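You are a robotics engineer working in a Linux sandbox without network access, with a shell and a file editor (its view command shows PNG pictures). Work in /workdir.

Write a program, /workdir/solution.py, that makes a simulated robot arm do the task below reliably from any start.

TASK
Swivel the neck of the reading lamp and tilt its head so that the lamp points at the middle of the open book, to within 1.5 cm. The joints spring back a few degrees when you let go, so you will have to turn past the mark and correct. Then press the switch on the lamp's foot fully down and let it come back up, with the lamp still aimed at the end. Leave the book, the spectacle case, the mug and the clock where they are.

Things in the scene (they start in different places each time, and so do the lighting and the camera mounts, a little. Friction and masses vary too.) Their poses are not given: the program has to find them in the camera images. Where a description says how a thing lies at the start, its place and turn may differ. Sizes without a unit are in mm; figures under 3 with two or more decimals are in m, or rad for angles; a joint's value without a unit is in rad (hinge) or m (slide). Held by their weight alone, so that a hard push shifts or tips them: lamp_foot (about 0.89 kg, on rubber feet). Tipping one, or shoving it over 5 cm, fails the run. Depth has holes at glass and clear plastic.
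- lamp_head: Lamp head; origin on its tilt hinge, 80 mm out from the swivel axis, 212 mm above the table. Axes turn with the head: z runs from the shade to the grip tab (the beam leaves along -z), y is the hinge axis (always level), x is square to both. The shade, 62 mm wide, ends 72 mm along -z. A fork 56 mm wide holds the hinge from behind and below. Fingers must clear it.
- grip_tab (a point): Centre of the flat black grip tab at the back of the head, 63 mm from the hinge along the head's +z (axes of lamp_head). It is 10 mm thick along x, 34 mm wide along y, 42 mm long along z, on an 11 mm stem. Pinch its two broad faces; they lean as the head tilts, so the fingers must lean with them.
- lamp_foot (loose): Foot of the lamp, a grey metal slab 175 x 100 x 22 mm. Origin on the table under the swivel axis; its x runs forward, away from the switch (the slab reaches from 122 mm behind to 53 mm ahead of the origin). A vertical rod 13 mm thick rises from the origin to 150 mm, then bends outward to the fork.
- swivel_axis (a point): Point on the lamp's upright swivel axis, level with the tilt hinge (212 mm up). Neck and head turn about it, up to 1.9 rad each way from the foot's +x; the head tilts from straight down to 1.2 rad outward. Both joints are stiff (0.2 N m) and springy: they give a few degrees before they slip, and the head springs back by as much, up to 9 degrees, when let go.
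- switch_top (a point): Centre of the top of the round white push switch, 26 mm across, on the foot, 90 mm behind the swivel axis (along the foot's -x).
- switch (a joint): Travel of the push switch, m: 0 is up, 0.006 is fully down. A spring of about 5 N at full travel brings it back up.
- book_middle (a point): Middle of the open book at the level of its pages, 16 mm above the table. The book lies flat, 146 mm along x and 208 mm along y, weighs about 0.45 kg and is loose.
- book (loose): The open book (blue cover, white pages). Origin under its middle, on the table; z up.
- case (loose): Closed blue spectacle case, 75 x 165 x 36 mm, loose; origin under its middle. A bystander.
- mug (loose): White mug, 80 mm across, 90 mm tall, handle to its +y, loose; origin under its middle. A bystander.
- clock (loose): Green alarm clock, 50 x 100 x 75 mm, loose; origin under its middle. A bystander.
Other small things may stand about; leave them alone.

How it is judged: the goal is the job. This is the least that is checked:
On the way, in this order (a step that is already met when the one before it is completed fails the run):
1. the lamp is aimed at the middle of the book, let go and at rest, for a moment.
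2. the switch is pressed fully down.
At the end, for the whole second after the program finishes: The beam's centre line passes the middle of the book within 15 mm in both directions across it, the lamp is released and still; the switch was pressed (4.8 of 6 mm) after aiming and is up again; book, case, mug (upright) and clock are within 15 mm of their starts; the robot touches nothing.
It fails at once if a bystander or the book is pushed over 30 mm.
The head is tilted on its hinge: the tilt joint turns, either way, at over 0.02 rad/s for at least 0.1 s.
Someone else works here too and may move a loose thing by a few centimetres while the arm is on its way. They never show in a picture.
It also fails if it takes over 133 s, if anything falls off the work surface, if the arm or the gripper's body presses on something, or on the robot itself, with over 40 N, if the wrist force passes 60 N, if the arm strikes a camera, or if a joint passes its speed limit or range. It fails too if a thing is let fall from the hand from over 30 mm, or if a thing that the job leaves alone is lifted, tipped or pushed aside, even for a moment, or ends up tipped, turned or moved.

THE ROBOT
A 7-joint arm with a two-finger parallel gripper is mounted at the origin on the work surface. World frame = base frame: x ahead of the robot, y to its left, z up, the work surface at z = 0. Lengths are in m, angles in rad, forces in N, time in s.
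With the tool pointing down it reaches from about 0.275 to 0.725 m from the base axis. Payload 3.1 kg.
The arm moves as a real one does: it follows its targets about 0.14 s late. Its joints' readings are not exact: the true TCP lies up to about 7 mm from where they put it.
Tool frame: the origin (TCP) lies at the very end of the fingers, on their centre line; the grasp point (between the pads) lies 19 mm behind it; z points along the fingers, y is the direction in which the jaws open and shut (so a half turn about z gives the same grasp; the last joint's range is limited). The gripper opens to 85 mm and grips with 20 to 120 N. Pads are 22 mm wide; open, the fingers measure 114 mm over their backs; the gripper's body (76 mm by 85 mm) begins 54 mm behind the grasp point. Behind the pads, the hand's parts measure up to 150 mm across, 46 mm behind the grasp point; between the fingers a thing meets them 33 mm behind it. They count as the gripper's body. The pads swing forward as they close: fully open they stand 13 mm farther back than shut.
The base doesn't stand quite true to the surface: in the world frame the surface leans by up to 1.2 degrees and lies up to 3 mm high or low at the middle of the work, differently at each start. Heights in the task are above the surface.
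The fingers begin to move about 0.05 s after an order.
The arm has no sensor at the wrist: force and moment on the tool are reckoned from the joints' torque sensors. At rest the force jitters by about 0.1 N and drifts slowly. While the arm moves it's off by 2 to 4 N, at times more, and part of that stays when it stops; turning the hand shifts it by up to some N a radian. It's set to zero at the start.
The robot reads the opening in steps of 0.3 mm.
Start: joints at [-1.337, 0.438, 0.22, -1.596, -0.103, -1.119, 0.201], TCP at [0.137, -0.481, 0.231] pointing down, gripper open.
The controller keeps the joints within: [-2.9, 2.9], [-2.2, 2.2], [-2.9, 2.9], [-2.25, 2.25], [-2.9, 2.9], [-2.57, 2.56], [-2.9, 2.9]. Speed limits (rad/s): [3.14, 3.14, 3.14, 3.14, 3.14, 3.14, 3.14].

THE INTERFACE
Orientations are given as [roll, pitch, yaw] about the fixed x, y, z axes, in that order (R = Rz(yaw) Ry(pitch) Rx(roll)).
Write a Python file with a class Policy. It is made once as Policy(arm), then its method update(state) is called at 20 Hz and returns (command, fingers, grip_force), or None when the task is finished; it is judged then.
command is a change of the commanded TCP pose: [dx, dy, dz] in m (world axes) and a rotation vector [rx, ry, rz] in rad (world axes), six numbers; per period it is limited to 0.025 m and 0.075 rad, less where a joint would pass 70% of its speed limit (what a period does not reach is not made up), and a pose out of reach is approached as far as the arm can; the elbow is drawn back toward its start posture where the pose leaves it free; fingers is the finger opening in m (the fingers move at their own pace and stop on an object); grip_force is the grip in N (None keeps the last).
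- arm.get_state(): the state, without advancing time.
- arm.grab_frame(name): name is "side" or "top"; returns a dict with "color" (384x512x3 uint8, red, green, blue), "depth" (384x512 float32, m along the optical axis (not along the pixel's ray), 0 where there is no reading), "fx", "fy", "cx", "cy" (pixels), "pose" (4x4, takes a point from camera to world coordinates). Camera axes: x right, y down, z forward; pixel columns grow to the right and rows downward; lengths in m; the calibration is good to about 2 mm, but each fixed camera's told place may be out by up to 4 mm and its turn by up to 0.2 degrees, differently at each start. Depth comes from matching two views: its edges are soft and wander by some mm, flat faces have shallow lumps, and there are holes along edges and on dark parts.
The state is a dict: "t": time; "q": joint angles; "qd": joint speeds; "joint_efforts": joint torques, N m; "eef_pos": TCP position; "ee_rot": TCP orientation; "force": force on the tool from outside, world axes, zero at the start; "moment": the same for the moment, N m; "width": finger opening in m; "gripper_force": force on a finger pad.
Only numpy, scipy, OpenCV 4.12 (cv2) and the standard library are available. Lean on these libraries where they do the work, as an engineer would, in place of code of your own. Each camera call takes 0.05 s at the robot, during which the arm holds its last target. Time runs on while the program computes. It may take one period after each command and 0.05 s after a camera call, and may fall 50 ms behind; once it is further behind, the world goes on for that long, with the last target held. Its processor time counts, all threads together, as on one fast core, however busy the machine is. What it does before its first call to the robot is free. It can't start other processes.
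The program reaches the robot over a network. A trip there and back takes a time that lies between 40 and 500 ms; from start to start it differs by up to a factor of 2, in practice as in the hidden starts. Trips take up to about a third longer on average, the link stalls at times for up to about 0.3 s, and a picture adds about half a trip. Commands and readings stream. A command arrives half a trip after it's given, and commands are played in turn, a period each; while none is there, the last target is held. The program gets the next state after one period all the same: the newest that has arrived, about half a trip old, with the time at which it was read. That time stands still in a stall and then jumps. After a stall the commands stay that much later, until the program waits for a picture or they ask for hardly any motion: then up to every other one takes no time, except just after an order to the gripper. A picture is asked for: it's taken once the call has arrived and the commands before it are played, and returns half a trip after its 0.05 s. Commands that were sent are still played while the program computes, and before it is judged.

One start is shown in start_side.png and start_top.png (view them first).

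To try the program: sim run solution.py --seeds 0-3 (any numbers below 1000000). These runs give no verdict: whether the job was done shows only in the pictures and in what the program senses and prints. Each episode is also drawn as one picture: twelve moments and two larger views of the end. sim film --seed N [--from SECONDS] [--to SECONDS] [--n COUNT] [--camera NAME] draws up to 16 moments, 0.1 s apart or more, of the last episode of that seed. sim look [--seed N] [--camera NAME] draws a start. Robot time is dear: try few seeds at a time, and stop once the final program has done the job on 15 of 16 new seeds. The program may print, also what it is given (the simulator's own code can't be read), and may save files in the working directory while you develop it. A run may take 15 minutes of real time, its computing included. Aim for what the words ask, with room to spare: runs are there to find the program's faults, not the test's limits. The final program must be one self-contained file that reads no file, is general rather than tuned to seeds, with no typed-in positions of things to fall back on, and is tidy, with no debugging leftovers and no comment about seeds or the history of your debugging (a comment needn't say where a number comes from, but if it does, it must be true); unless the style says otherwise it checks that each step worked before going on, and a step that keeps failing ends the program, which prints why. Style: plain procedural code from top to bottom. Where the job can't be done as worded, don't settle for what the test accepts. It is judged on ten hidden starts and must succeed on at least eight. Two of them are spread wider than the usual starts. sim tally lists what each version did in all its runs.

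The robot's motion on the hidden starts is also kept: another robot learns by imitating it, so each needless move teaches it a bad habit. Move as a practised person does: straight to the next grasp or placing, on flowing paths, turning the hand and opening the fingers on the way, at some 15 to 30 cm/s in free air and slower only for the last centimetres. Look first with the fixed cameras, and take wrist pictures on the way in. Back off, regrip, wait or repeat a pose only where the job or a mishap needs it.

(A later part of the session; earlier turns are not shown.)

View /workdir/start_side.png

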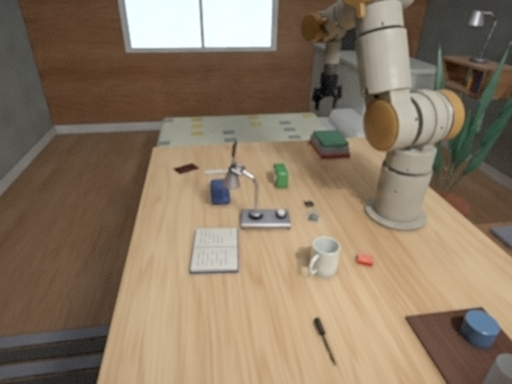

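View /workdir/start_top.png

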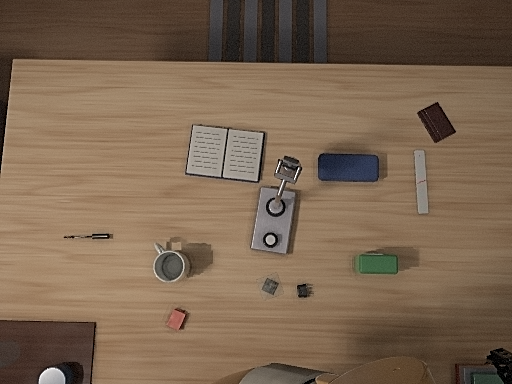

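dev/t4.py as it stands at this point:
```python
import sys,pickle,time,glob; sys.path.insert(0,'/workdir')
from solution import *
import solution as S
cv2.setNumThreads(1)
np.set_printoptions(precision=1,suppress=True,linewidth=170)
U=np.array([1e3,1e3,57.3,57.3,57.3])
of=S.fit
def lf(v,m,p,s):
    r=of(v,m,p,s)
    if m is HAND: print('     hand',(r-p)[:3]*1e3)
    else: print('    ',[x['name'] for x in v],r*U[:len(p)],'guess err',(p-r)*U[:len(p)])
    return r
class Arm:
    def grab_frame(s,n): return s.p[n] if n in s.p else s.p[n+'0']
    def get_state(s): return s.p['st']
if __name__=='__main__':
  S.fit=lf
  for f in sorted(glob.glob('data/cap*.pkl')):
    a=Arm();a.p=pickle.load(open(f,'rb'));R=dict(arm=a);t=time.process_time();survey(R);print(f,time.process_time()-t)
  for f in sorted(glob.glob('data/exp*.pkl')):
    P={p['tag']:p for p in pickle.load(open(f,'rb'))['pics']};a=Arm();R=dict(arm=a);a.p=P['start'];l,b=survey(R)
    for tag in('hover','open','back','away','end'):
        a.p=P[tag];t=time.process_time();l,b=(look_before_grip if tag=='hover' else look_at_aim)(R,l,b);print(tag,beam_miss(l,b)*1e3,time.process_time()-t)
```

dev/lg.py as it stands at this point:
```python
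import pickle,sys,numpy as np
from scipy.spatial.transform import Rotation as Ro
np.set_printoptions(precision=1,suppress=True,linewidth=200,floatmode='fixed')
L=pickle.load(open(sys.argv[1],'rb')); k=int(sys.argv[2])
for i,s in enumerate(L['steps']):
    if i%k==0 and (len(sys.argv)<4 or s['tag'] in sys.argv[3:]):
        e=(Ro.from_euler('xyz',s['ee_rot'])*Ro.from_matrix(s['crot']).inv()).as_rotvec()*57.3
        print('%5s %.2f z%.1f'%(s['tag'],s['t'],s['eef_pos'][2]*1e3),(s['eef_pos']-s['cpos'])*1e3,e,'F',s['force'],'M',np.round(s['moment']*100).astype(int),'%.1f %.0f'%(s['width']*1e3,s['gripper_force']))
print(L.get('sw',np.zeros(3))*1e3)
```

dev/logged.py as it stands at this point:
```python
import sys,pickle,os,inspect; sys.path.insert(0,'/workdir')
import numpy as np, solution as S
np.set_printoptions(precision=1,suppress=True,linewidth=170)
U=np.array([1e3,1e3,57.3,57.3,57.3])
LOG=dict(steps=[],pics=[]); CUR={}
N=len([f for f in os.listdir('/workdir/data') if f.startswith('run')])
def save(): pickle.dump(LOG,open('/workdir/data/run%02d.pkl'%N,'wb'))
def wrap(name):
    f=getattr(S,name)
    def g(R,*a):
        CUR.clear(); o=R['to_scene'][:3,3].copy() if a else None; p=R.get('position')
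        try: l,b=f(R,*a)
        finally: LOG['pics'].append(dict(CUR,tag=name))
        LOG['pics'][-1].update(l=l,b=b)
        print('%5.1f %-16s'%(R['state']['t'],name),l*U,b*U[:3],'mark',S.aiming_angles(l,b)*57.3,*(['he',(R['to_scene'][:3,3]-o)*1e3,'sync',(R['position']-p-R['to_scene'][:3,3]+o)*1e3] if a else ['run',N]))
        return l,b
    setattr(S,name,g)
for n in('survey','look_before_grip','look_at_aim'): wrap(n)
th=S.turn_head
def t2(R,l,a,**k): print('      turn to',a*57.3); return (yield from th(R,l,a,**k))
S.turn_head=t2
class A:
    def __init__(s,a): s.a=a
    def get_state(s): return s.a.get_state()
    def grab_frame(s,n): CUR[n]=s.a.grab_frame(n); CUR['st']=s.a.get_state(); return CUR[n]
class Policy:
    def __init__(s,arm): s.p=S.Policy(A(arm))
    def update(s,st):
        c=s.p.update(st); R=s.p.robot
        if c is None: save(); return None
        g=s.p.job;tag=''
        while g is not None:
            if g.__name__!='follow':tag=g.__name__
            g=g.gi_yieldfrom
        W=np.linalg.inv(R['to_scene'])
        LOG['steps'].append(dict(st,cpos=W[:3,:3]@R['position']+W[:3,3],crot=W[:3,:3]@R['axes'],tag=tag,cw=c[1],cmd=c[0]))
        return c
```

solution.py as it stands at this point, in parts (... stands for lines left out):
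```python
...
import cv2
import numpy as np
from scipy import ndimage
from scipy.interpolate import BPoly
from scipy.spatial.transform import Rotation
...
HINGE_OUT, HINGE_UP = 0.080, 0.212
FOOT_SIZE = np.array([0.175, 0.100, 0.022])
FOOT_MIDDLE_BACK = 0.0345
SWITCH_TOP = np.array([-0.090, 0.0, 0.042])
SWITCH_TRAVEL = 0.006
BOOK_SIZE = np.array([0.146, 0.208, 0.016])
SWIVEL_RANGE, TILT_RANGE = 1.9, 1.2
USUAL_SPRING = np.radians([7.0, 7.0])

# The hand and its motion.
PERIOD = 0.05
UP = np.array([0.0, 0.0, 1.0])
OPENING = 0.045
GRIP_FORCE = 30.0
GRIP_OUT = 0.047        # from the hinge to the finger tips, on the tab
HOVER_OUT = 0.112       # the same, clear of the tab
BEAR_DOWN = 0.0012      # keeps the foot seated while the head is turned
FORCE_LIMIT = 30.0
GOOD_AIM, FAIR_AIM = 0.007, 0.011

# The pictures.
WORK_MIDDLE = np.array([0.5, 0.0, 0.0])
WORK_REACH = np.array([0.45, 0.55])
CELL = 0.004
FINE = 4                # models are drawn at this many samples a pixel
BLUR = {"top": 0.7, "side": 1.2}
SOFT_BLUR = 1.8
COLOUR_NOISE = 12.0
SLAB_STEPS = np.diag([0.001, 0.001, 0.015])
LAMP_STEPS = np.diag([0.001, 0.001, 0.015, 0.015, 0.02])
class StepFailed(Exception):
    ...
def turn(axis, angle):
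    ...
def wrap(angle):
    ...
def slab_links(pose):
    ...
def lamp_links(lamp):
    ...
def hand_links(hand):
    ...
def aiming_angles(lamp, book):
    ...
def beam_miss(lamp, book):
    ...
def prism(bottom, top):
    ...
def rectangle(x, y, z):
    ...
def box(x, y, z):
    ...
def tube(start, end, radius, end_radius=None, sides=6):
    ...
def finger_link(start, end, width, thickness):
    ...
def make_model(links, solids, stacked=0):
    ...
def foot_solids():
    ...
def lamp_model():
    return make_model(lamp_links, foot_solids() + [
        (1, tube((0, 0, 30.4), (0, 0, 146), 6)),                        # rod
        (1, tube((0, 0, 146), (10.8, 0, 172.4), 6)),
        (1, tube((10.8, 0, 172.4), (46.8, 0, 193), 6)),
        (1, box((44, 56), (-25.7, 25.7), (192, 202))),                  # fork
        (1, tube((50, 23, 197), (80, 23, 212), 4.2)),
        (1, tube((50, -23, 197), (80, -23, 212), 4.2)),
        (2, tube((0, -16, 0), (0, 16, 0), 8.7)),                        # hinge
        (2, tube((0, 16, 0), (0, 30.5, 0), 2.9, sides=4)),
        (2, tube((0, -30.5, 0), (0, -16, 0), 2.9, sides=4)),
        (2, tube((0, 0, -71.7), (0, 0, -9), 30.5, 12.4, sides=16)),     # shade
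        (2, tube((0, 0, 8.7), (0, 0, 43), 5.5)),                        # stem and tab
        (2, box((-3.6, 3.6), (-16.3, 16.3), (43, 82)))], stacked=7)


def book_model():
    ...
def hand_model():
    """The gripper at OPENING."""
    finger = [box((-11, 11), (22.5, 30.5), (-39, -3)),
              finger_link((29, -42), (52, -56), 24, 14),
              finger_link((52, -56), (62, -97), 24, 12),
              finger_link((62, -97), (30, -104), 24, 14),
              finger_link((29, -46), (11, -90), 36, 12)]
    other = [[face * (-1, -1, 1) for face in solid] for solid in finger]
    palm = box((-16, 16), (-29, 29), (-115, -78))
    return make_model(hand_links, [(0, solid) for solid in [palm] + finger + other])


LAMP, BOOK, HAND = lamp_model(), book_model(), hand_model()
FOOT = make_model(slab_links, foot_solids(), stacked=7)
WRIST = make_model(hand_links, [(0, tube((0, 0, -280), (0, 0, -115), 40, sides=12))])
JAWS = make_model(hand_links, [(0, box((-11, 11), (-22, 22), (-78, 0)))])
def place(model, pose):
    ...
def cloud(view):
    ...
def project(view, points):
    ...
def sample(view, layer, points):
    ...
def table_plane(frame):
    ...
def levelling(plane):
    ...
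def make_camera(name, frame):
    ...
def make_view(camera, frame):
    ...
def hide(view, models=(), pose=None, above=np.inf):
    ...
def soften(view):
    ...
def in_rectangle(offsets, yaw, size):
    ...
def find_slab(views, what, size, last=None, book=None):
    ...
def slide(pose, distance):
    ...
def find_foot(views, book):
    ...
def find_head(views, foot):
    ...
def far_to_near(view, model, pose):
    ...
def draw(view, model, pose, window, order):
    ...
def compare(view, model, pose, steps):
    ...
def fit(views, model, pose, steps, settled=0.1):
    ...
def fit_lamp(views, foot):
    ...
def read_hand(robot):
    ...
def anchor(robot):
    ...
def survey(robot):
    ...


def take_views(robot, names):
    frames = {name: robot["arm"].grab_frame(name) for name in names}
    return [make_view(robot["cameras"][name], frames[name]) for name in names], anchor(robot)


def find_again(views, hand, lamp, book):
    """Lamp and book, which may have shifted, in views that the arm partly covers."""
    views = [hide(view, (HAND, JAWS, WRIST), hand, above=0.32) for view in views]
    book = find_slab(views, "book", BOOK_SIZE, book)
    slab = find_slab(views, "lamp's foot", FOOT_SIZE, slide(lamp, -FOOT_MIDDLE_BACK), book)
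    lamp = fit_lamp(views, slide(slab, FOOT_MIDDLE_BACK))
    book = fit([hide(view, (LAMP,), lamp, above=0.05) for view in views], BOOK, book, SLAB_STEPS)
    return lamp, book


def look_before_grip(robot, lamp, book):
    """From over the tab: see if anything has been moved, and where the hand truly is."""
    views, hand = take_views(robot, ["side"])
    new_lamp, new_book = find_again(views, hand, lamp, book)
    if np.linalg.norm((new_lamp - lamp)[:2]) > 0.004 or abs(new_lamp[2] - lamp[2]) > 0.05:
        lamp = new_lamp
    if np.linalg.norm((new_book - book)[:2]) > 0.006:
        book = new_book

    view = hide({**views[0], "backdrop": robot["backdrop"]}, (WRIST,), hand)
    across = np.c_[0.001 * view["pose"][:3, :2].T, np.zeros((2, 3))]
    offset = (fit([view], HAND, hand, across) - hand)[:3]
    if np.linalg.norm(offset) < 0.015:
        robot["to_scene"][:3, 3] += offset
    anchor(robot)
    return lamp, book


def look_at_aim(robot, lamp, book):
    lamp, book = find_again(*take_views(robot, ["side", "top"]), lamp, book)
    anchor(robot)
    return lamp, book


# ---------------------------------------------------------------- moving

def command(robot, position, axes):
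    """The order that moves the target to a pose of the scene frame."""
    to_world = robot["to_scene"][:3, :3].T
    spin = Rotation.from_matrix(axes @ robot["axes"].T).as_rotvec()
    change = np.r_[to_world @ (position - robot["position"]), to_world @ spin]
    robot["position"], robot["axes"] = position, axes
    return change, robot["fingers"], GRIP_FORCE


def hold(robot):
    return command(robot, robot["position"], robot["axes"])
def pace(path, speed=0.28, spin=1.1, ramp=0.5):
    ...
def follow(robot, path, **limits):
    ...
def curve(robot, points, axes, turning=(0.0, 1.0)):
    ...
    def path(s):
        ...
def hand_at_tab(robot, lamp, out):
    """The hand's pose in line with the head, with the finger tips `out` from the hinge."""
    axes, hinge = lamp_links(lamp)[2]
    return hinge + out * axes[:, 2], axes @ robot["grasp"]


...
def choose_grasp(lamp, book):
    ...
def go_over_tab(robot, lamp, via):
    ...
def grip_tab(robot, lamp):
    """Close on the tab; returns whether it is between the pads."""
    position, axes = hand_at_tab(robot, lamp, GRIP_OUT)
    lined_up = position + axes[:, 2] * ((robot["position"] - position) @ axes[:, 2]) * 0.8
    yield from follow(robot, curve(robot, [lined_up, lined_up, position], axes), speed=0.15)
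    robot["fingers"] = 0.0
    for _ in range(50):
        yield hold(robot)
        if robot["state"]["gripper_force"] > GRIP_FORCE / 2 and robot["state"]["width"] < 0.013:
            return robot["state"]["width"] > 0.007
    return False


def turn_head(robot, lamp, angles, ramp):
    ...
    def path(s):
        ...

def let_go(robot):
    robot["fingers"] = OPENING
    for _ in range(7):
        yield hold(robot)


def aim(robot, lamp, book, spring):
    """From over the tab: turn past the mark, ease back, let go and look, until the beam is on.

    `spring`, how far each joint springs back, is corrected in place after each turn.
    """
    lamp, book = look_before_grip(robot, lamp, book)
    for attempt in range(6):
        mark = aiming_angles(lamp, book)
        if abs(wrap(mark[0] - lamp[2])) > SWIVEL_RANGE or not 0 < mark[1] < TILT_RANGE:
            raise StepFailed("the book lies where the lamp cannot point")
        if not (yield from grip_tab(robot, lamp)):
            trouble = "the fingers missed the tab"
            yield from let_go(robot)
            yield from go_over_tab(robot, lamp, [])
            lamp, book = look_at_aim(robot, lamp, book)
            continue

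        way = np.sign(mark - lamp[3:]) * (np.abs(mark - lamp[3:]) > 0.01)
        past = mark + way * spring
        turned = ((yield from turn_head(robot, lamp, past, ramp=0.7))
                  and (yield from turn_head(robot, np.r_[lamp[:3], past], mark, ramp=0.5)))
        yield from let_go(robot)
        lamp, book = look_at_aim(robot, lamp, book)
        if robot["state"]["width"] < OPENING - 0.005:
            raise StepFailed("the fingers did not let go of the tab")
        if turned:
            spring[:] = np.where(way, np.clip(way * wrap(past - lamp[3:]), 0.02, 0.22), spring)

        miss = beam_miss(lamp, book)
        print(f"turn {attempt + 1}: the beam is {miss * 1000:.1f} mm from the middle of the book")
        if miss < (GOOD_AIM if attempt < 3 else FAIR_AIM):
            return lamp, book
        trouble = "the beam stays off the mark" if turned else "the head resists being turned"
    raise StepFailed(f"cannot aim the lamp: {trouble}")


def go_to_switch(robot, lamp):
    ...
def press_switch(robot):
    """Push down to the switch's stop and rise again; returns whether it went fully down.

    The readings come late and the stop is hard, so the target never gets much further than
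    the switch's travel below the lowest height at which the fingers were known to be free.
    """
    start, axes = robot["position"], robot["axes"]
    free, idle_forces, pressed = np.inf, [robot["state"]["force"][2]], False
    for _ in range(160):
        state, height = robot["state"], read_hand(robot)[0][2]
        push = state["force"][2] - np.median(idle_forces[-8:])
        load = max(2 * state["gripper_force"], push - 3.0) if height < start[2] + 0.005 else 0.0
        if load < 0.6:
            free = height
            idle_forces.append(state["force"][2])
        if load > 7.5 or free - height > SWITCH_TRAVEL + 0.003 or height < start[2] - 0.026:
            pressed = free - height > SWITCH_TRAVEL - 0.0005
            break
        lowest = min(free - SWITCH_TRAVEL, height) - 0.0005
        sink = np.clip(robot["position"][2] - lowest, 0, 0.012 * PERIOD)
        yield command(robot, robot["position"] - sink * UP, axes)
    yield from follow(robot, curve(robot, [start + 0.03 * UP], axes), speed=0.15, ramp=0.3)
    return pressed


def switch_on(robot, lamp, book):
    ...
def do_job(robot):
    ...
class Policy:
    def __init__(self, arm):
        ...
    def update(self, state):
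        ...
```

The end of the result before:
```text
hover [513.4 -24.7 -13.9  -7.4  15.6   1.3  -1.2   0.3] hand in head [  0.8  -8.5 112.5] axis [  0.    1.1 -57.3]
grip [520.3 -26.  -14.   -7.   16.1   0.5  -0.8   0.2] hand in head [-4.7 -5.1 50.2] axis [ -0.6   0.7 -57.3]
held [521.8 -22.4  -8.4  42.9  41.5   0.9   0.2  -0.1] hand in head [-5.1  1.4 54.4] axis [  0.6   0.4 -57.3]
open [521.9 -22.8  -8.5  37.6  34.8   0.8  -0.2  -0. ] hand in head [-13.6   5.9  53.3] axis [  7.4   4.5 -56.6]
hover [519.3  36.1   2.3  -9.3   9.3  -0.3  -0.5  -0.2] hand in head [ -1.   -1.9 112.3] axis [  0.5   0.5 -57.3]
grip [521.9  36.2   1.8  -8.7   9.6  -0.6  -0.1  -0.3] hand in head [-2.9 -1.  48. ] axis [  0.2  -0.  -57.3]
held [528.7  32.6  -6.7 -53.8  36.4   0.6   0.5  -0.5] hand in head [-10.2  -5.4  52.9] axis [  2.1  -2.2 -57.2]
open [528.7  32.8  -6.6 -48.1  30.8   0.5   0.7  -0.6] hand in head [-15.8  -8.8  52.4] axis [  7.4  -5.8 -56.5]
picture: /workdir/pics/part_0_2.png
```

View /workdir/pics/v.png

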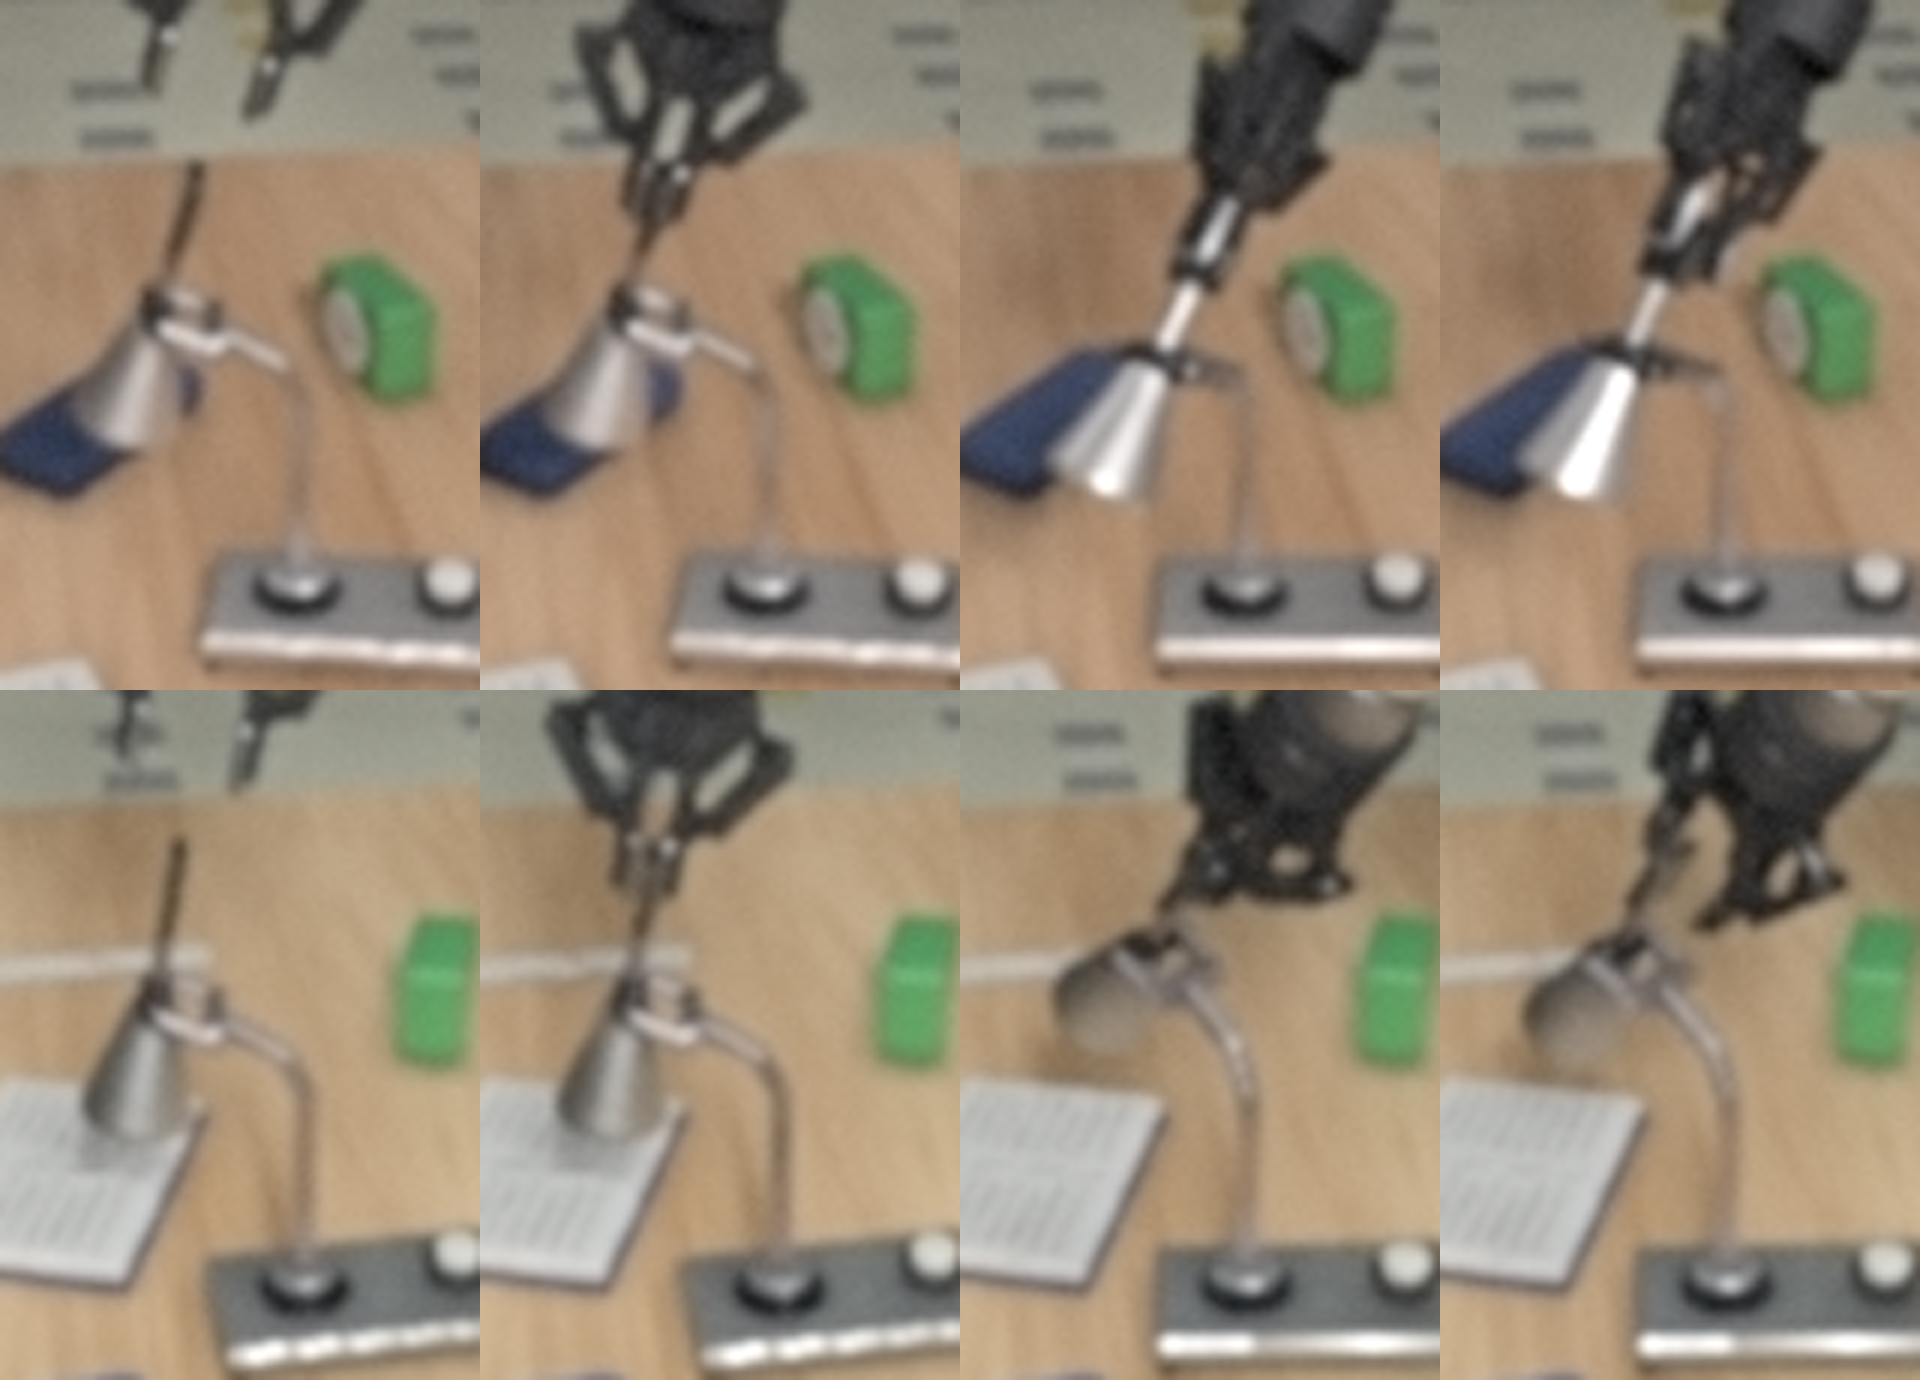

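```bash
cd /workdir; cat > dev/t7.py <<'E'
from t4 import *
from scipy.optimize import least_squares
d=dict(pt=30.5,pz=-39,ay=29,az=-42,by=52,bz=-56,cy=62,cz=-97,dz=-104,w1=24,t1=14,w2=24,t2=12,t3=14,iy=29,iz=-46,jy=11,w4=36,t4=12,px=16,py=29,pz0=-78)
def hm(d):
    g=type('g',(),d)
    f=[box((-11,11),(23,g.pt),(g.pz,-3)),finger_link((g.ay,g.az),(g.by,g.bz),g.w1,g.t1),finger_link((g.by,g.bz),(g.cy,g.cz),g.w2,g.t2),finger_link((g.cy,g.cz),(30,g.dz),g.w2,g.t3),finger_link((g.iy,g.iz),(g.jy,-90),g.w4,g.t4)]
    return make_model(hand_links,[(0,s) for s in [box((-g.px,g.px),(-g.py,g.py),(-115,g.pz0))]+f+[[x*(-1,-1,1) for x in s] for s in f]])
sc=[]
for f in sorted(glob.glob('data/exp*.pkl')+glob.glob('data/run*.pkl')):
    PP=pickle.load(open(f,'rb'))['pics'];P={p['tag']:p for p in PP};a=Arm();R=dict(arm=a);a.p=PP[0];l,b=survey(R)
    for p in PP:
        if p['tag'] in('hover','back','look_before_grip'):
            a.p=p;V,h=take_views(R,['side','top'] if p['tag']=='back' else ['side']);ref=P['away'] if p['tag']=='back' else PP[0]
            sc.append([[hide({**v,'backdrop':make_view(R['cameras'][v['name']],ref[v['name']])['image']},(WRIST,),h) for v in V],h,h.copy(),f+p['tag']])
keys=list(d);n=len(keys);ims=[]
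import solution
op=solution.place
for it in range(25):
    M=hm(d);dC=np.array([hm({**d,k:d[k]+1})['corners']-M['corners'] for k in keys])
    solution.place=lambda m,p:op({**m,'corners':m['corners']+np.tensordot(p[6:],dC,1)},p[:6])
    N=3*len(sc)+n;H=np.eye(N)*300;g=np.zeros(N);ST=np.diag([.001]*6+[1]*n)[np.r_[0:3,6:6+n]]
    for i,s in enumerate(sc):
        for v in s[0]:
            e,J=compare(v,M,np.r_[s[2],np.zeros(n)],ST);ix=np.r_[3*i:3*i+3,N-n:N];w=1 if v['name']=='side' else .3
            if it<4:J[:,3:]=0
            H[np.ix_(ix,ix)]+=w*J.T@J;g[ix]+=w*J.T@e
        if len(s[0])==1: r=s[1][:3]-v['pose'][:3,3];H[3*i:3*i+3,3*i:3*i+3]+=1e6*np.outer(r,r)
    x=np.clip(1.3*np.linalg.solve(H,g),-2,2)
    for i,s in enumerate(sc): s[2][:3]+=x[3*i:3*i+3]*.001
    for k,q in zip(keys,x[N-n:]):d[k]=float(round(d[k]+q,1))
print(d)
for V,h0,h,name in sc:
    v=V[0];ax=hand_links(h)[0][0];loc=(v['points']-h[:3])@ax;ray=(h[:3]-v['pose'][:3,3])@ax;ray/=np.linalg.norm(ray);u=ray[:2]/np.linalg.norm(ray[:2])
    lat=loc[...,:2]@[-u[1],u[0]];dep=-loc[...,:2]@u;o=[]
    for z in range(-90,-260,-20):
        m=(abs(lat)<.015)&(abs(dep)<.08)&(abs(loc[...,2]*1e3-z)<10);o.append(np.median(dep[m])*1e3 if m.sum()>8 else np.nan)
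    print(name,(h-h0)[:3]*1e3,np.array(o))
    x,y=project(v,h[:3]).astype(int);sl=np.s_[max(y-100,0):max(y-100,0)+110,x-30:x+50]
    c=cv2.applyColorMap(np.clip(dep*3000+80,0,255).astype(np.uint8),cv2.COLORMAP_TURBO);c[v['depth']==0]=0
    ims.append(np.vstack([v['color'][...,::-1][sl],c[sl]]))
cv2.imwrite('pics/v.png',cv2.resize(np.hstack(ims[:6]),None,fx=3.5,fy=3.5,interpolation=cv2.INTER_NEAREST))
E
export OMP_NUM_THREADS=1 OPENBLAS_NUM_THREADS=1; python3 dev/t7.py; python3 dev/lg.py data/run00.pkl 2 press_switch | head -40
```

View /workdir/pics/v.png

```text
{'pt': 33.5, 'pz': -36.0, 'ay': 25.2, 'az': -42.1, 'by': 49.2, 'bz': -51.3, 'cy': 61.6, 'cz': -98.5, 'dz': -97.4, 'w1': 16.9, 't1': 9.4, 'w2': 21.0, 't2': 10.0, 't3': 12.7, 'iy': 28.6, 'iz': -48.8, 'jy': 14.8, 'w4': 27.3, 't4': 8.7, 'px': 8.8, 'py': 27.6, 'pz0': -72.2}
data/exp0.pklhover [ 4.5 -2.7  5.1] [10.7  9.7 30.8 33.  31.8 25.3 23.1 31.2 26.5]
data/exp0.pklback [ 3.  -5.7  0.3] [23.5 21.7 32.1 37.5 36.8 30.3 24.5 31.3 33.6]
data/exp1.pklhover [ 2.7 -3.6  7.9] [12.7 12.9 31.5 36.1 32.3 27.4 24.  30.9 30.4]
data/exp1.pklback [2.9 1.3 8.1] [16.  19.6 31.3 34.6 32.1 26.9 20.8 30.3 29. ]
data/run00.pkllook_before_grip [ 6.5 -3.9  7. ] [17.8 18.9 36.8 40.1 38.  33.3 29.3 37.5 36.1]
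data/run00.pkllook_before_grip [ 6.6 -2.9  4.4] [27.4 29.9 37.4 40.6 35.9 30.5 26.9 35.6 34.2]
press_switch 33.61 z187.6 [ -5.5   0.2 141.3] [ 0.5 -0.7 -0.2] F [ 0.9 -0.6  2.1] M [-8 17  8] 0.0 0
press_switch 33.67 z171.7 [ -5.1  -0.1 125.3] [ 0.5 -0.6 -0.3] F [-0.3 -2.2 -0.3] M [ 9  3 16] 0.0 0
press_switch 33.76 z146.8 [ -3.3  -0.4 100.4] [ 0.4 -0.5 -0.3] F [ 0.2 -1.2  1.7] M [-8 16  8] 0.0 0
press_switch 33.91 z106.1 [ 0.6 -0.2 59.7] [ 0.4 -0.5 -0.4] F [-0.5 -1.5 -0.1] M [1 1 5] 0.0 0
press_switch 34.01 z81.1 [ 1.9  0.0 34.7] [ 0.4 -0.4 -0.4] F [ 1.0 -1.9 -0.4] M [ 3  9 17] 0.0 0
press_switch 34.12 z61.3 [ 2.1  0.2 14.9] [ 0.4 -0.2 -0.4] F [ 1.1 -0.6 -1.5] M [ 3  4 10] 0.0 0
press_switch 34.22 z52.3 [ 2.2 -0.1  6.5] [ 0.3 -0.2 -0.3] F [ 0.2 -0.6 -1.4] M [ 4 -1  5] 0.0 0
press_switch 34.32 z49.4 [ 1.9 -0.2  4.8] [ 0.2 -0.2 -0.2] F [ 1.1 -1.1 -1.0] M [ 6  3 13] 0.0 0
press_switch 34.38 z48.9 [ 1.8 -0.1  5.5] [ 0.1 -0.2 -0.2] F [ 0.8 -0.8 -0.9] M [ 7 -1  8] 0.0 0
press_switch 34.47 z48.3 [ 1.4 -0.1  6.1] [ 0.1 -0.2 -0.1] F [ 1.3 -1.0 -1.2] M [10  0 14] 0.0 0
press_switch 34.62 z47.2 [ 0.4 -0.6  6.0] [-0.1 -0.1  0.1] F [ 0.4 -0.6 -1.3] M [ 6 -3  6] 0.0 0
press_switch 34.72 z46.6 [-0.6 -0.5  6.5] [-0.1  0.0  0.1] F [ 0.3 -0.8 -1.8] M [10 -5  8] 0.0 0
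press_switch 34.81 z46.2 [-1.3 -0.5  6.5] [-0.1  0.1  0.1] F [ 0.2 -1.1 -1.6] M [11 -7  7] 0.0 0
press_switch 34.91 z45.8 [-1.9 -0.6  6.5] [-0.1  0.2  0.0] F [-0.1 -1.7 -1.8] M [12 -5 10] 0.0 0
press_switch 35.01 z45.2 [-0.9 -0.3  6.5] [-0.0  0.1  0.0] F [-0.5 -1.1 -1.4] M [10 -9  6] 0.0 0
press_switch 35.09 z44.3 [-0.6 -0.2  6.5] [-0.0  0.0  0.0] F [-0.3 -1.3 -1.1] M [ 9 -5  6] 0.0 0
press_switch 35.18 z43.2 [-0.5 -0.2  6.5] [-0.0  0.0  0.0] F [-0.6 -0.9 -1.6] M [ 9 -7  4] 0.0 0
press_switch 35.32 z41.8 [-0.5  0.0  5.1] [-0.0  0.1  0.0] F [-0.4  0.1  0.7] M [28 23  9] 0.0 1
press_switch 35.42 z40.7 [-0.5  0.2  4.0] [0.0 0.1 0.0] F [-1.7 -0.5  0.7] M [48 33 16] 0.0 1
press_switch 35.48 z40.1 [-0.5  0.2  3.4] [0.0 0.1 0.0] F [-1.8  0.1  1.3] M [47 36 11] 0.0 1
press_switch 35.58 z39.6 [-0.4  0.1  2.9] [-0.0  0.0  0.0] F [-2.0 -0.0  1.5] M [48 44 13] 0.0 1
press_switch 35.63 z39.5 [-0.4  0.0  2.8] [-0.0  0.0  0.0] F [-1.9 -0.0  1.8] M [48 49 14] 0.0 2
press_switch 35.73 z39.1 [-0.3 -0.0  2.4] [-0.0  0.0  0.0] F [-2.1  0.1  1.7] M [49 58 15] 0.0 2
press_switch 35.92 z37.4 [-0.2  0.1  0.7] [0.0 0.0 0.0] F [-2.0  1.1  2.8] M [61 75 17] 0.0 2
press_switch 35.98 z36.9 [-0.1  0.1  0.5] [0.0 0.0 0.0] F [-1.4  1.0  2.6] M [59 63 16] 0.0 2
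press_switch 36.07 z36.7 [-0.0  0.0  0.5] [0.0 0.0 0.0] F [-2.0  1.1  3.2] M [54 62 14] 0.0 2
press_switch 36.17 z36.7 [ 0.0 -0.0  0.5] [-0.0  0.0 -0.0] F [-2.0  1.2  2.9] M [52 65 12] 0.0 2
press_switch 36.29 z36.7 [-0.0  0.0  0.5] [ 0.0 -0.0 -0.0] F [-2.2  1.2  3.0] M [51 67 12] 0.0 2
press_switch 36.40 z36.7 [0.0 0.0 0.5] [ 0.0 -0.0 -0.0] F [-2.6  1.2  2.8] M [49 67 11] 0.0 2
press_switch 36.50 z36.7 [ 0.0 -0.0  0.5] [ 0.0 -0.0 -0.0] F [-2.4  1.0  3.1] M [45 70 11] 0.0 2
press_switch 36.59 z36.7 [ 0.1 -0.0  0.5] [ 0.0 -0.0 -0.0] F [-2.5  0.8  3.1] M [45 72 11] 0.0 2
press_switch 36.69 z36.6 [ 0.0 -0.0  0.5] [ 0.0 -0.0 -0.0] F [-2.8  0.9  3.5] M [43 72 11] 0.0 2
press_switch 36.77 z36.4 [ 0.0 -0.0  0.5] [-0.0 -0.0  0.0] F [-2.2  1.0  3.2] M [45 65 11] 0.0 2
press_switch 36.87 z36.3 [ 0.0 -0.0  0.5] [-0.0  0.0  0.0] F [-1.6  0.9  3.2] M [44 61 12] 0.0 2
press_switch 37.00 z36.2 [ 0.0 -0.0  0.5] [-0.0  0.0  0.0] F [-1.6  1.1  3.3] M [43 60 12] 0.0 2
press_switch 37.08 z36.2 [ 0.0 -0.0  0.5] [-0.0 -0.0  0.0] F [-1.6  0.9  3.3] M [43 61 12] 0.0 2
press_switch 37.18 z36.2 [ 0.0 -0.0  0.5] [-0.0 -0.0 -0.0] F [-1.4  0.7  3.5] M [41 61 12] 0.0 2
press_switch 37.28 z36.2 [ 0.0 -0.0  0.5] [-0.0 -0.0 -0.0] F [-1.7  1.0  3.6] M [40 63 11] 0.0 2
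press_switch 37.38 z36.2 [ 0.0 -0.0  0.5] [ 0.0 -0.0 -0.0] F [-1.7  1.1  3.4] M [38 65 12] 0.0 2
press_switch 37.41 z36.2 [ 0.0 -0.0  0.5] [ 0.0 -0.0 -0.0] F [-1.9  0.7  3.6] M [38 65 12] 0.0 2
Exception ignored on flushing sys.stdout:
BrokenPipeError: [Errno 32] Broken pipe
```

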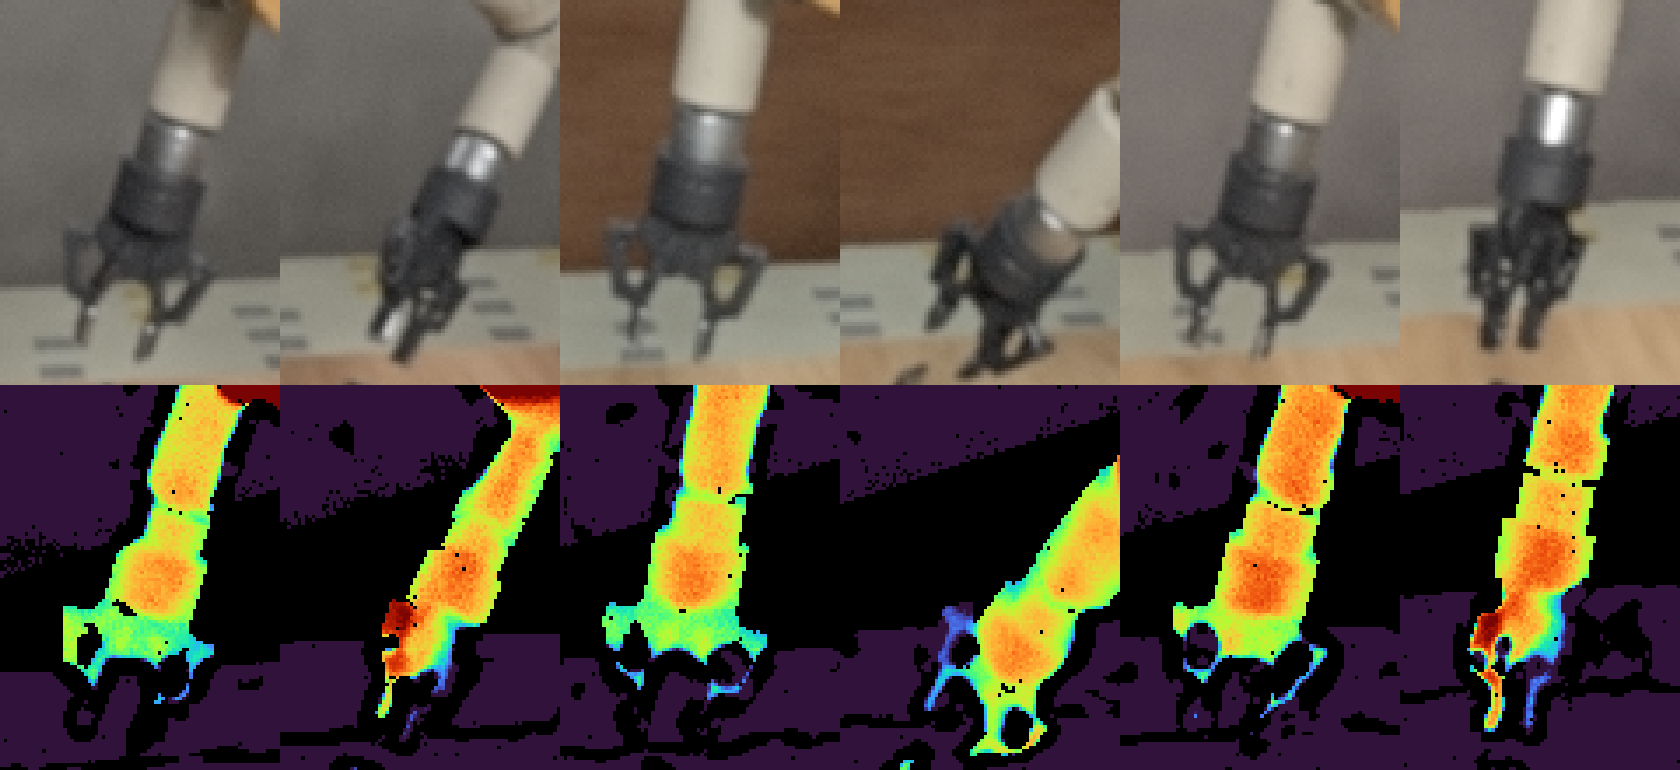

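```bash
cd /workdir; python3 - <<'E'
s=open('solution.py').read()
def rep(a,b):
    global s
    assert s.count(a)==1,a
    s=s.replace(a,b)
def between(a,b,new):
    global s
    i=s.index(a);j=s.index(b,i);s=s[:i]+new+s[j:]
between('    finger = [box(','    other = ','''    finger = [box((-11, 11), (23, 33.5), (-36, -3)),
              finger_link((25, -42), (49, -51.5), 17, 9.5),
              finger_link((49, -51.5), (61.5, -98.5), 21, 10),
              finger_link((61.5, -98.5), (30, -97.5), 21, 12.5),
              finger_link((28.5, -49), (15, -90), 27, 8.5)]
''')
rep('box((-16, 16), (-29, 29), (-115, -78))','box((-9, 9), (-27.5, 27.5), (-115, -72))')
rep('12.4, sides=16)','12.4, sides=32)')
rep('np.radians([7.0, 7.0])','np.radians([6.5, 6.0])')
rep('''FORCE_LIMIT = 30.0
''','''BEAR_BACK = 0.002       # likewise: a grip ahead of the tab would lift the foot
WRIST_RADIUS = 0.031    # on average, as the depth pictures show it
FORCE_LIMIT = 30.0
''')
between('    view = hide({**views[0], "backdrop"','def look_at_aim','''    offset = hand_offset({**views[0], "backdrop": robot["backdrop"]}, hand)
    if np.linalg.norm(offset) < 0.02:
        robot["to_scene"][:3, 3] += offset
    anchor(robot)
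    return lamp, book


''')
rep('def look_before_grip','''def hand_offset(view, hand):
    """Where the hand is seen, less where it is read: across the view by colour, along by depth."""
    across = np.c_[0.001 * view["pose"][:3, :2].T, np.zeros((2, 3))]
    (axes, seen), = hand_links(fit([hide(view, (WRIST,), hand)], HAND, hand, across))
    sight = view["pose"][:3, 3] - seen
    facing = (sight @ axes)[:2]
    local = (view["points"] - seen) @ axes @ turn("z", np.arctan2(facing[1], facing[0]))
    wrist = local[np.all(np.abs(local - [WRIST_RADIUS, 0, -0.19]) < [0.03, 0.015, 0.07], axis=-1)]
    if len(wrist) > 50:
        seen = seen + sight * (wrist[:, 0].mean() - WRIST_RADIUS) / np.linalg.norm(facing)
    return seen - hand[:3]


def look_before_grip''')
between('def look_at_aim','# ---------------------------------------------------------------- moving','''def look_at_aim(robot, lamp, book):
    """Lamp and book from both cameras, and whether the top one had a good view of the shade."""
    views, hand = take_views(robot, ["side", "top"])
    views = hide_arm(views, hand)
    lamp, book = find_again(views, lamp, book)
    axes, hinge = lamp_links(lamp)[2]
    angles = np.linspace(-np.pi / 2, np.pi / 2, 15)
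    front_rim = np.c_[0.031 * np.cos(angles), 0.031 * np.sin(angles), np.full(15, -0.072)]
    u, v = np.rint(project(views[1], hinge + front_rim @ axes.T)).astype(int).T
    anchor(robot)
    return lamp, book, views[1]["hidden"][v, u].mean() < 0.25


''')
between('def find_again','    book = find_slab(views, "book", BOOK_SIZE, book)','''def hide_arm(views, hand):
    return [hide(view, (HAND, JAWS, WRIST), hand, above=0.32) for view in views]


def find_again(views, lamp, book):
    """Lamp and book, which may have shifted by some centimetres."""
''')
rep('find_again(views, hand, lamp, book)','find_again(hide_arm(views, hand), lamp, book)')
rep("(new_book - book)[:2]) > 0.006","(new_book - book)[:2]) > 0.008")
rep('    return hinge + out * axes[:, 2], axes','    return hinge + axes @ [-BEAR_BACK, 0.0, out], axes')
rep('position], axes), speed=0.15)\n    robot["fingers"] = 0.0','position], axes, (0.0, 0.7)),\n                      speed=0.15)\n    robot["fingers"] = 0.0')
rep('def aim(robot','''def wrist_from_sight(robot, lamp, out):
    """How far ahead and to the left of the wrist the top camera's line to the hinge passes."""
    axes, hinge = lamp_links(lamp)[2]
    wrist = hinge + (out + 0.33) * axes[:, 2]
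    sight = robot["cameras"]["top"]["pose"][:3, 3] - hinge
    return (hinge + sight * (wrist[2] - hinge[2]) / sight[2] - wrist)[:2]


def check_aim(robot, lamp, book):
    """Look with the fingers still round the tab, or draw back first if the wrist hides the head."""
    ahead, left = wrist_from_sight(robot, lamp, GRIP_OUT)
    if ahead > 0.09 or not -0.11 < left < 0.19:     # the wrist's housing juts out to the left
        lamp, book, well_seen = look_at_aim(robot, lamp, book)
        if well_seen:
            return lamp, book
    clear = robot["position"] - (HOVER_OUT - GRIP_OUT) * robot["axes"][:, 2]
    back = max(0.11 - wrist_from_sight(robot, lamp, HOVER_OUT)[0], 0.03)
    yield from follow(robot, curve(robot, [clear, clear, clear - [back, 0, 0]], robot["axes"]),
                      speed=0.2)
    return look_at_aim(robot, lamp, book)[:2]


def aim(robot''')
rep('''            lamp, book = look_at_aim(robot, lamp, book)
            continue''','''            lamp, book, _ = look_at_aim(robot, lamp, book)
            continue''')
rep('''        lamp, book = look_at_aim(robot, lamp, book)
        if robot["state"]["width"]''','''        expected = np.r_[lamp[:3], mark]
        lamp, book = yield from check_aim(robot, expected, book)
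        if robot["state"]["width"]''')
rep('''spring)

        miss =''','''spring)

        # If the foot has slid along the jaws, the hand was off by that much.
        jaws = lamp_links(lamp)[2][0][:, 0]
        slid = np.clip((lamp - expected)[:2] @ jaws[:2], -0.008, 0.008)
        robot["to_scene"][:3, 3] += slid * jaws
        anchor(robot)

        miss =''')
rep('''        lamp, book = look_at_aim(robot, lamp, book)
        if pressed''','''        lamp, book, _ = look_at_aim(robot, lamp, book)
        if pressed''')
between('    free, idle_forces, pressed','    yield from follow(robot, curve(robot, [start + 0.03','''    idle_force = robot["state"]["force"][2]
    free, touched, pressed = np.inf, None, False
    for _ in range(160):
        state, height = robot["state"], read_hand(robot)[0][2]
        load = 2 * state["gripper_force"]       # the two pads share the push
        if load < 0.5 or height > start[2] + 0.005:
            free, touched = height, None
        elif touched is None:
            touched = height
        blocked = load > 7.0 or state["force"][2] - idle_force > 15.0
        if touched is not None:
            pressed = (free if blocked else touched) - height > SWITCH_TRAVEL - 0.0005
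        if pressed or blocked or height < start[2] - 0.026:
            break
        lowest = min(free - SWITCH_TRAVEL, height) - 0.0008
        sink = np.clip(robot["position"][2] - lowest, 0, 0.012 * PERIOD)
        yield command(robot, robot["position"] - sink * UP, axes)
''')
open('solution.py','w').write(s)
s=open('dev/logged.py').read()
rep("N=len([f for f in os.listdir('/workdir/data') if f.startswith('run')])\n","N=0\n")
rep("'/workdir/data/run%02d.pkl'%N","'/workdir/data/run_%d_%d.pkl'%tuple(np.rint(LOG['pics'][0]['b'][:2]*1e3))")
rep("try: l,b=f(R,*a)","try: r=f(R,*a); l,b=r[:2]");rep("        return l,b","        return r")
rep("save(); return None","""save(); summary(); return None""")
rep("class A:","""def summary():
    import itertools
    o=[]
    for t,g in itertools.groupby(LOG['steps'],lambda s:{'let_go':'turn_head'}.get(s['tag'],s['tag'])):
        g=list(g);F=np.array([s['force'] for s in g]);o.append('%s %.1fs Fz %.0f..%.0f'%(t,len(g)/20,F[:,2].min(),F[:,2].max()))
    q=np.array([s['q'] for s in LOG['steps']]);print(' | '.join(o),'qmax',abs(q).max(0))
class A:""")
open('dev/logged.py','w').write(s)
E
cat > dev/t8.py <<'E'
from t4 import *
for f in sys.argv[1:]:
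    P=pickle.load(open(f,'rb'))['pics'];a=Arm();R=dict(arm=a);a.p=P[0];l,b=survey(R);print(f)
    for p in P[1:]:
        a.p=p;o=R['to_scene'][:3,3].copy();r=getattr(S,p['tag'])(R,l,b);l,b=r[:2];print(p['tag'],l*U,(l-p['l'])*U,r[2:],(R['to_scene'][:3,3]-o)*1e3)
E
export OMP_NUM_THREADS=1 OPENBLAS_NUM_THREADS=1; python3 dev/t8.py data/run00.pkl; sim run dev/logged.py --seeds 1-3
```

```text
data/run00.pkl
look_before_grip [533.4  27.1 -11.7  -9.3  13.5] [-0. -0. -0. -0.  0.] () [7.  0.3 8.8]
look_at_aim [545.2  28.2  -6.8  43.5  30.7] [ 0.1 -0.8 -0.2 -0.1  0.6] (np.False_,) [0. 0. 0.]
look_at_aim [556.   29.1  -7.5  40.4  27.8] [-0.7 -1.  -0.3  0.8  0.8] (np.False_,) [0. 0. 0.]
look_at_aim [559.9  35.2  -6.9  41.7  29.8] [-0.3 -0.5 -0.1  0.1 -1.8] (np.False_,) [0. 0. 0.]
look_at_aim [568.5  40.4  -5.1  43.7  21.1] [ 0.  -0.2 -0.  -0.1 -2.5] (np.False_,) [0. 0. 0.]
look_at_aim [569.   40.4  -5.1  45.   18.3] [ 0.1 -0.1  0.   0.3 -0.1] (np.True_,) [0. 0. 0.]
look_before_grip [569.   40.4  -5.1  45.   18.3] [ 0.1 -0.1  0.   0.3 -0.1] () [-0.1 -0.6 -3. ]
look_at_aim [572.2  42.8  -3.4  47.5  35.6] [-0.1 -0.6 -0.1  0.2 -5.2] (np.False_,) [0. 0. 0.]
look_at_aim [580.5  45.5 -11.4  38.9  28.3] [ 0.1 -0.2 -0.   1.2  1.2] (np.False_,) [0. 0. 0.]
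look_at_aim [588.4  50.7  -5.   45.3  23.1] [0.4 0.7 0.3 2.1 1.3] (np.False_,) [0. 0. 0.]
look_at_aim [588.4  50.9  -4.8  44.2  20.1] [ 0.   0.   0.2  0.2 -0.1] (np.True_,) [0. 0. 0.]
seed 1: ran (30.56 s, 2.16 s of it while the program computed)
  peaks (forces smoothed over 0.04 s; joint_speed as a share of its limit): {'wrist_N': 22.5, 'joint_speed': 0.36}
  printed:
      1.9 survey           [555.4  -1.4  13.1   8.3  10.1] [664.5 192.3 -14.1] mark [60.6 36. ] run 0
      6.2 look_before_grip [555.4  -1.4  13.1   8.3  10.1] [664.5 192.3 -14.1] mark [60.6 36. ] he [-0.4 -2.2  7.6] sync [-0.6 -0.7  0.2]
          turn to [67.1 42. ]
          turn to [60.6 36. ]
     14.9 look_at_aim      [557.1  -1.   14.1  60.3  37. ] [664.4 192.4 -14.1] mark [61.  35.8] he [0. 0. 0.] sync [ 0.  -0.1 -0.1]
    turn 1: the beam is 7.1 mm from the middle of the book
          turn to [67.8 30.8]
          turn to [61.  35.8]
     22.4 look_at_aim      [557.1  -1.1  14.   61.3  37. ] [664.4 192.4 -14.1] mark [61.  35.8] he [0. 0. 0.] sync [0.  0.5 0.1]
    turn 2: the beam is 6.8 mm from the middle of the book
     29.0 look_at_aim      [556.5  -0.9  14.1  60.8  36.9] [664.5 192.3 -14.1] mark [60.8 35.8] he [0. 0. 0.] sync [ 0.3 -0.   0.2]
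    switch pressed: the beam is 6.0 mm from the middle of the book
    go_over_tab 3.1s Fz -3..2 | grip_tab 1.9s Fz -1..2 | turn_head 3.7s Fz -1..21 | check_aim 1.1s Fz -1..14 | grip_tab 2.1s Fz -1..3 | turn_head 2.0s Fz 9..19 | check_aim 1.1s Fz -3..20 | go_to_switch 2.0s Fz -1..3 | press_switch 2.6s Fz -1..14 qmax [1.3 0.7 0.7 1.9 0.6 1.3 1.7]
seed 2: ran (23.03 s, 1.8 s of it while the program computed)
  peaks (forces smoothed over 0.04 s; joint_speed as a share of its limit): {'wrist_N': 16.01, 'joint_speed': 0.39}
  printed:
      2.0 survey           [533.4  27.1 -11.7  -9.3  13.5] [670.6 145.5  -2.4] mark [40.8 27.3] run 0
      6.3 look_before_grip [533.4  27.1 -11.7  -9.3  13.5] [670.6 145.5  -2.4] mark [40.8 27.3] he [7.1 0.4 8.4] sync [-0.1 -3.1  1.8]
          turn to [47.3 33.3]
          turn to [40.8 27.3]
     14.9 look_at_aim      [534.9  28.5 -10.7  40.4  28.4] [671.3 145.6  -2.1] mark [40.6 27. ] he [0. 0. 0.] sync [0.5 0.1 0.3]
    turn 1: the beam is 6.4 mm from the middle of the book
     21.4 look_at_aim      [535.   27.7 -11.   40.7  28.3] [671.3 145.6  -2. ] mark [40.8 27.1] he [0. 0. 0.] sync [ 0.1  0.  -0.1]
    switch pressed: the beam is 5.5 mm from the middle of the book
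    go_over_tab 3.0s Fz -2..2 | grip_tab 1.9s Fz -2..2 | turn_head 3.5s Fz -6..10 | check_aim 1.0s Fz -1..6 | go_to_switch 1.9s Fz -2..3 | press_switch 2.5s Fz -4..14 qmax [1.3 0.7 0.5 2.  0.5 1.2 2.1]
seed 3: ran (27.94 s, 1.51 s of it while the program computed)
  peaks (forces smoothed over 0.04 s; joint_speed as a share of its limit): {'wrist_N': 21.52, 'joint_speed': 0.37}
  printed:
      1.7 survey           [518.8  36.9   2.4  -8.5  10. ] [ 648.6 -126.1  -19.9] mark [-51.5  33.2] run 0
      6.4 look_before_grip [518.8  36.9   2.4  -8.5  10. ] [ 648.6 -126.1  -19.9] mark [-51.5  33.2] he [ 1.1 -4.2  9.7] sync [-1.1 -0.   0.2]
          turn to [-58.   39.2]
          turn to [-51.5  33.2]
     13.9 look_at_aim      [523.   38.1   2.  -50.2  32.9] [ 648.5 -126.   -19.9] mark [-52.6  32.9] he [0. 0. 0.] sync [ 0.1 -0.3 -0.1]
    turn 1: the beam is 8.6 mm from the middle of the book
          turn to [-60.4  32.9]
          turn to [-52.6  32.9]
     19.4 look_at_aim      [523.1  38.3   2.1 -53.1  32.5] [ 648.3 -125.9  -19.9] mark [-52.7  32.8] he [0. 0. 0.] sync [ 0.1 -0.2  0.2]
    turn 2: the beam is 2.1 mm from the middle of the book
     26.4 look_at_aim      [522.1  37.7   2.  -52.6  33. ] [ 648.2 -125.9  -19.9] mark [-52.4  32.9] he [0. 0. 0.] sync [ 0.   0.2 -0.1]
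    switch pressed: the beam is 1.0 mm from the middle of the book
    go_over_tab 3.5s Fz -4..0 | grip_tab 1.9s Fz -4..-1 | turn_head 3.5s Fz -8..17 | grip_tab 1.4s Fz -4..10 | turn_head 2.0s Fz 2..10 | go_to_switch 1.9s Fz -5..9 | press_switch 2.8s Fz -4..14 qmax [1.3 0.7 0.7 2.  0.8 1.3 1. ]
seed 1 drawn, picture: /workdir/pics/film_18_1.png
seed 2 drawn, picture: /workdir/pics/film_18_2.png
seed 3 drawn, picture: /workdir/pics/film_18_3.png
3 run
```

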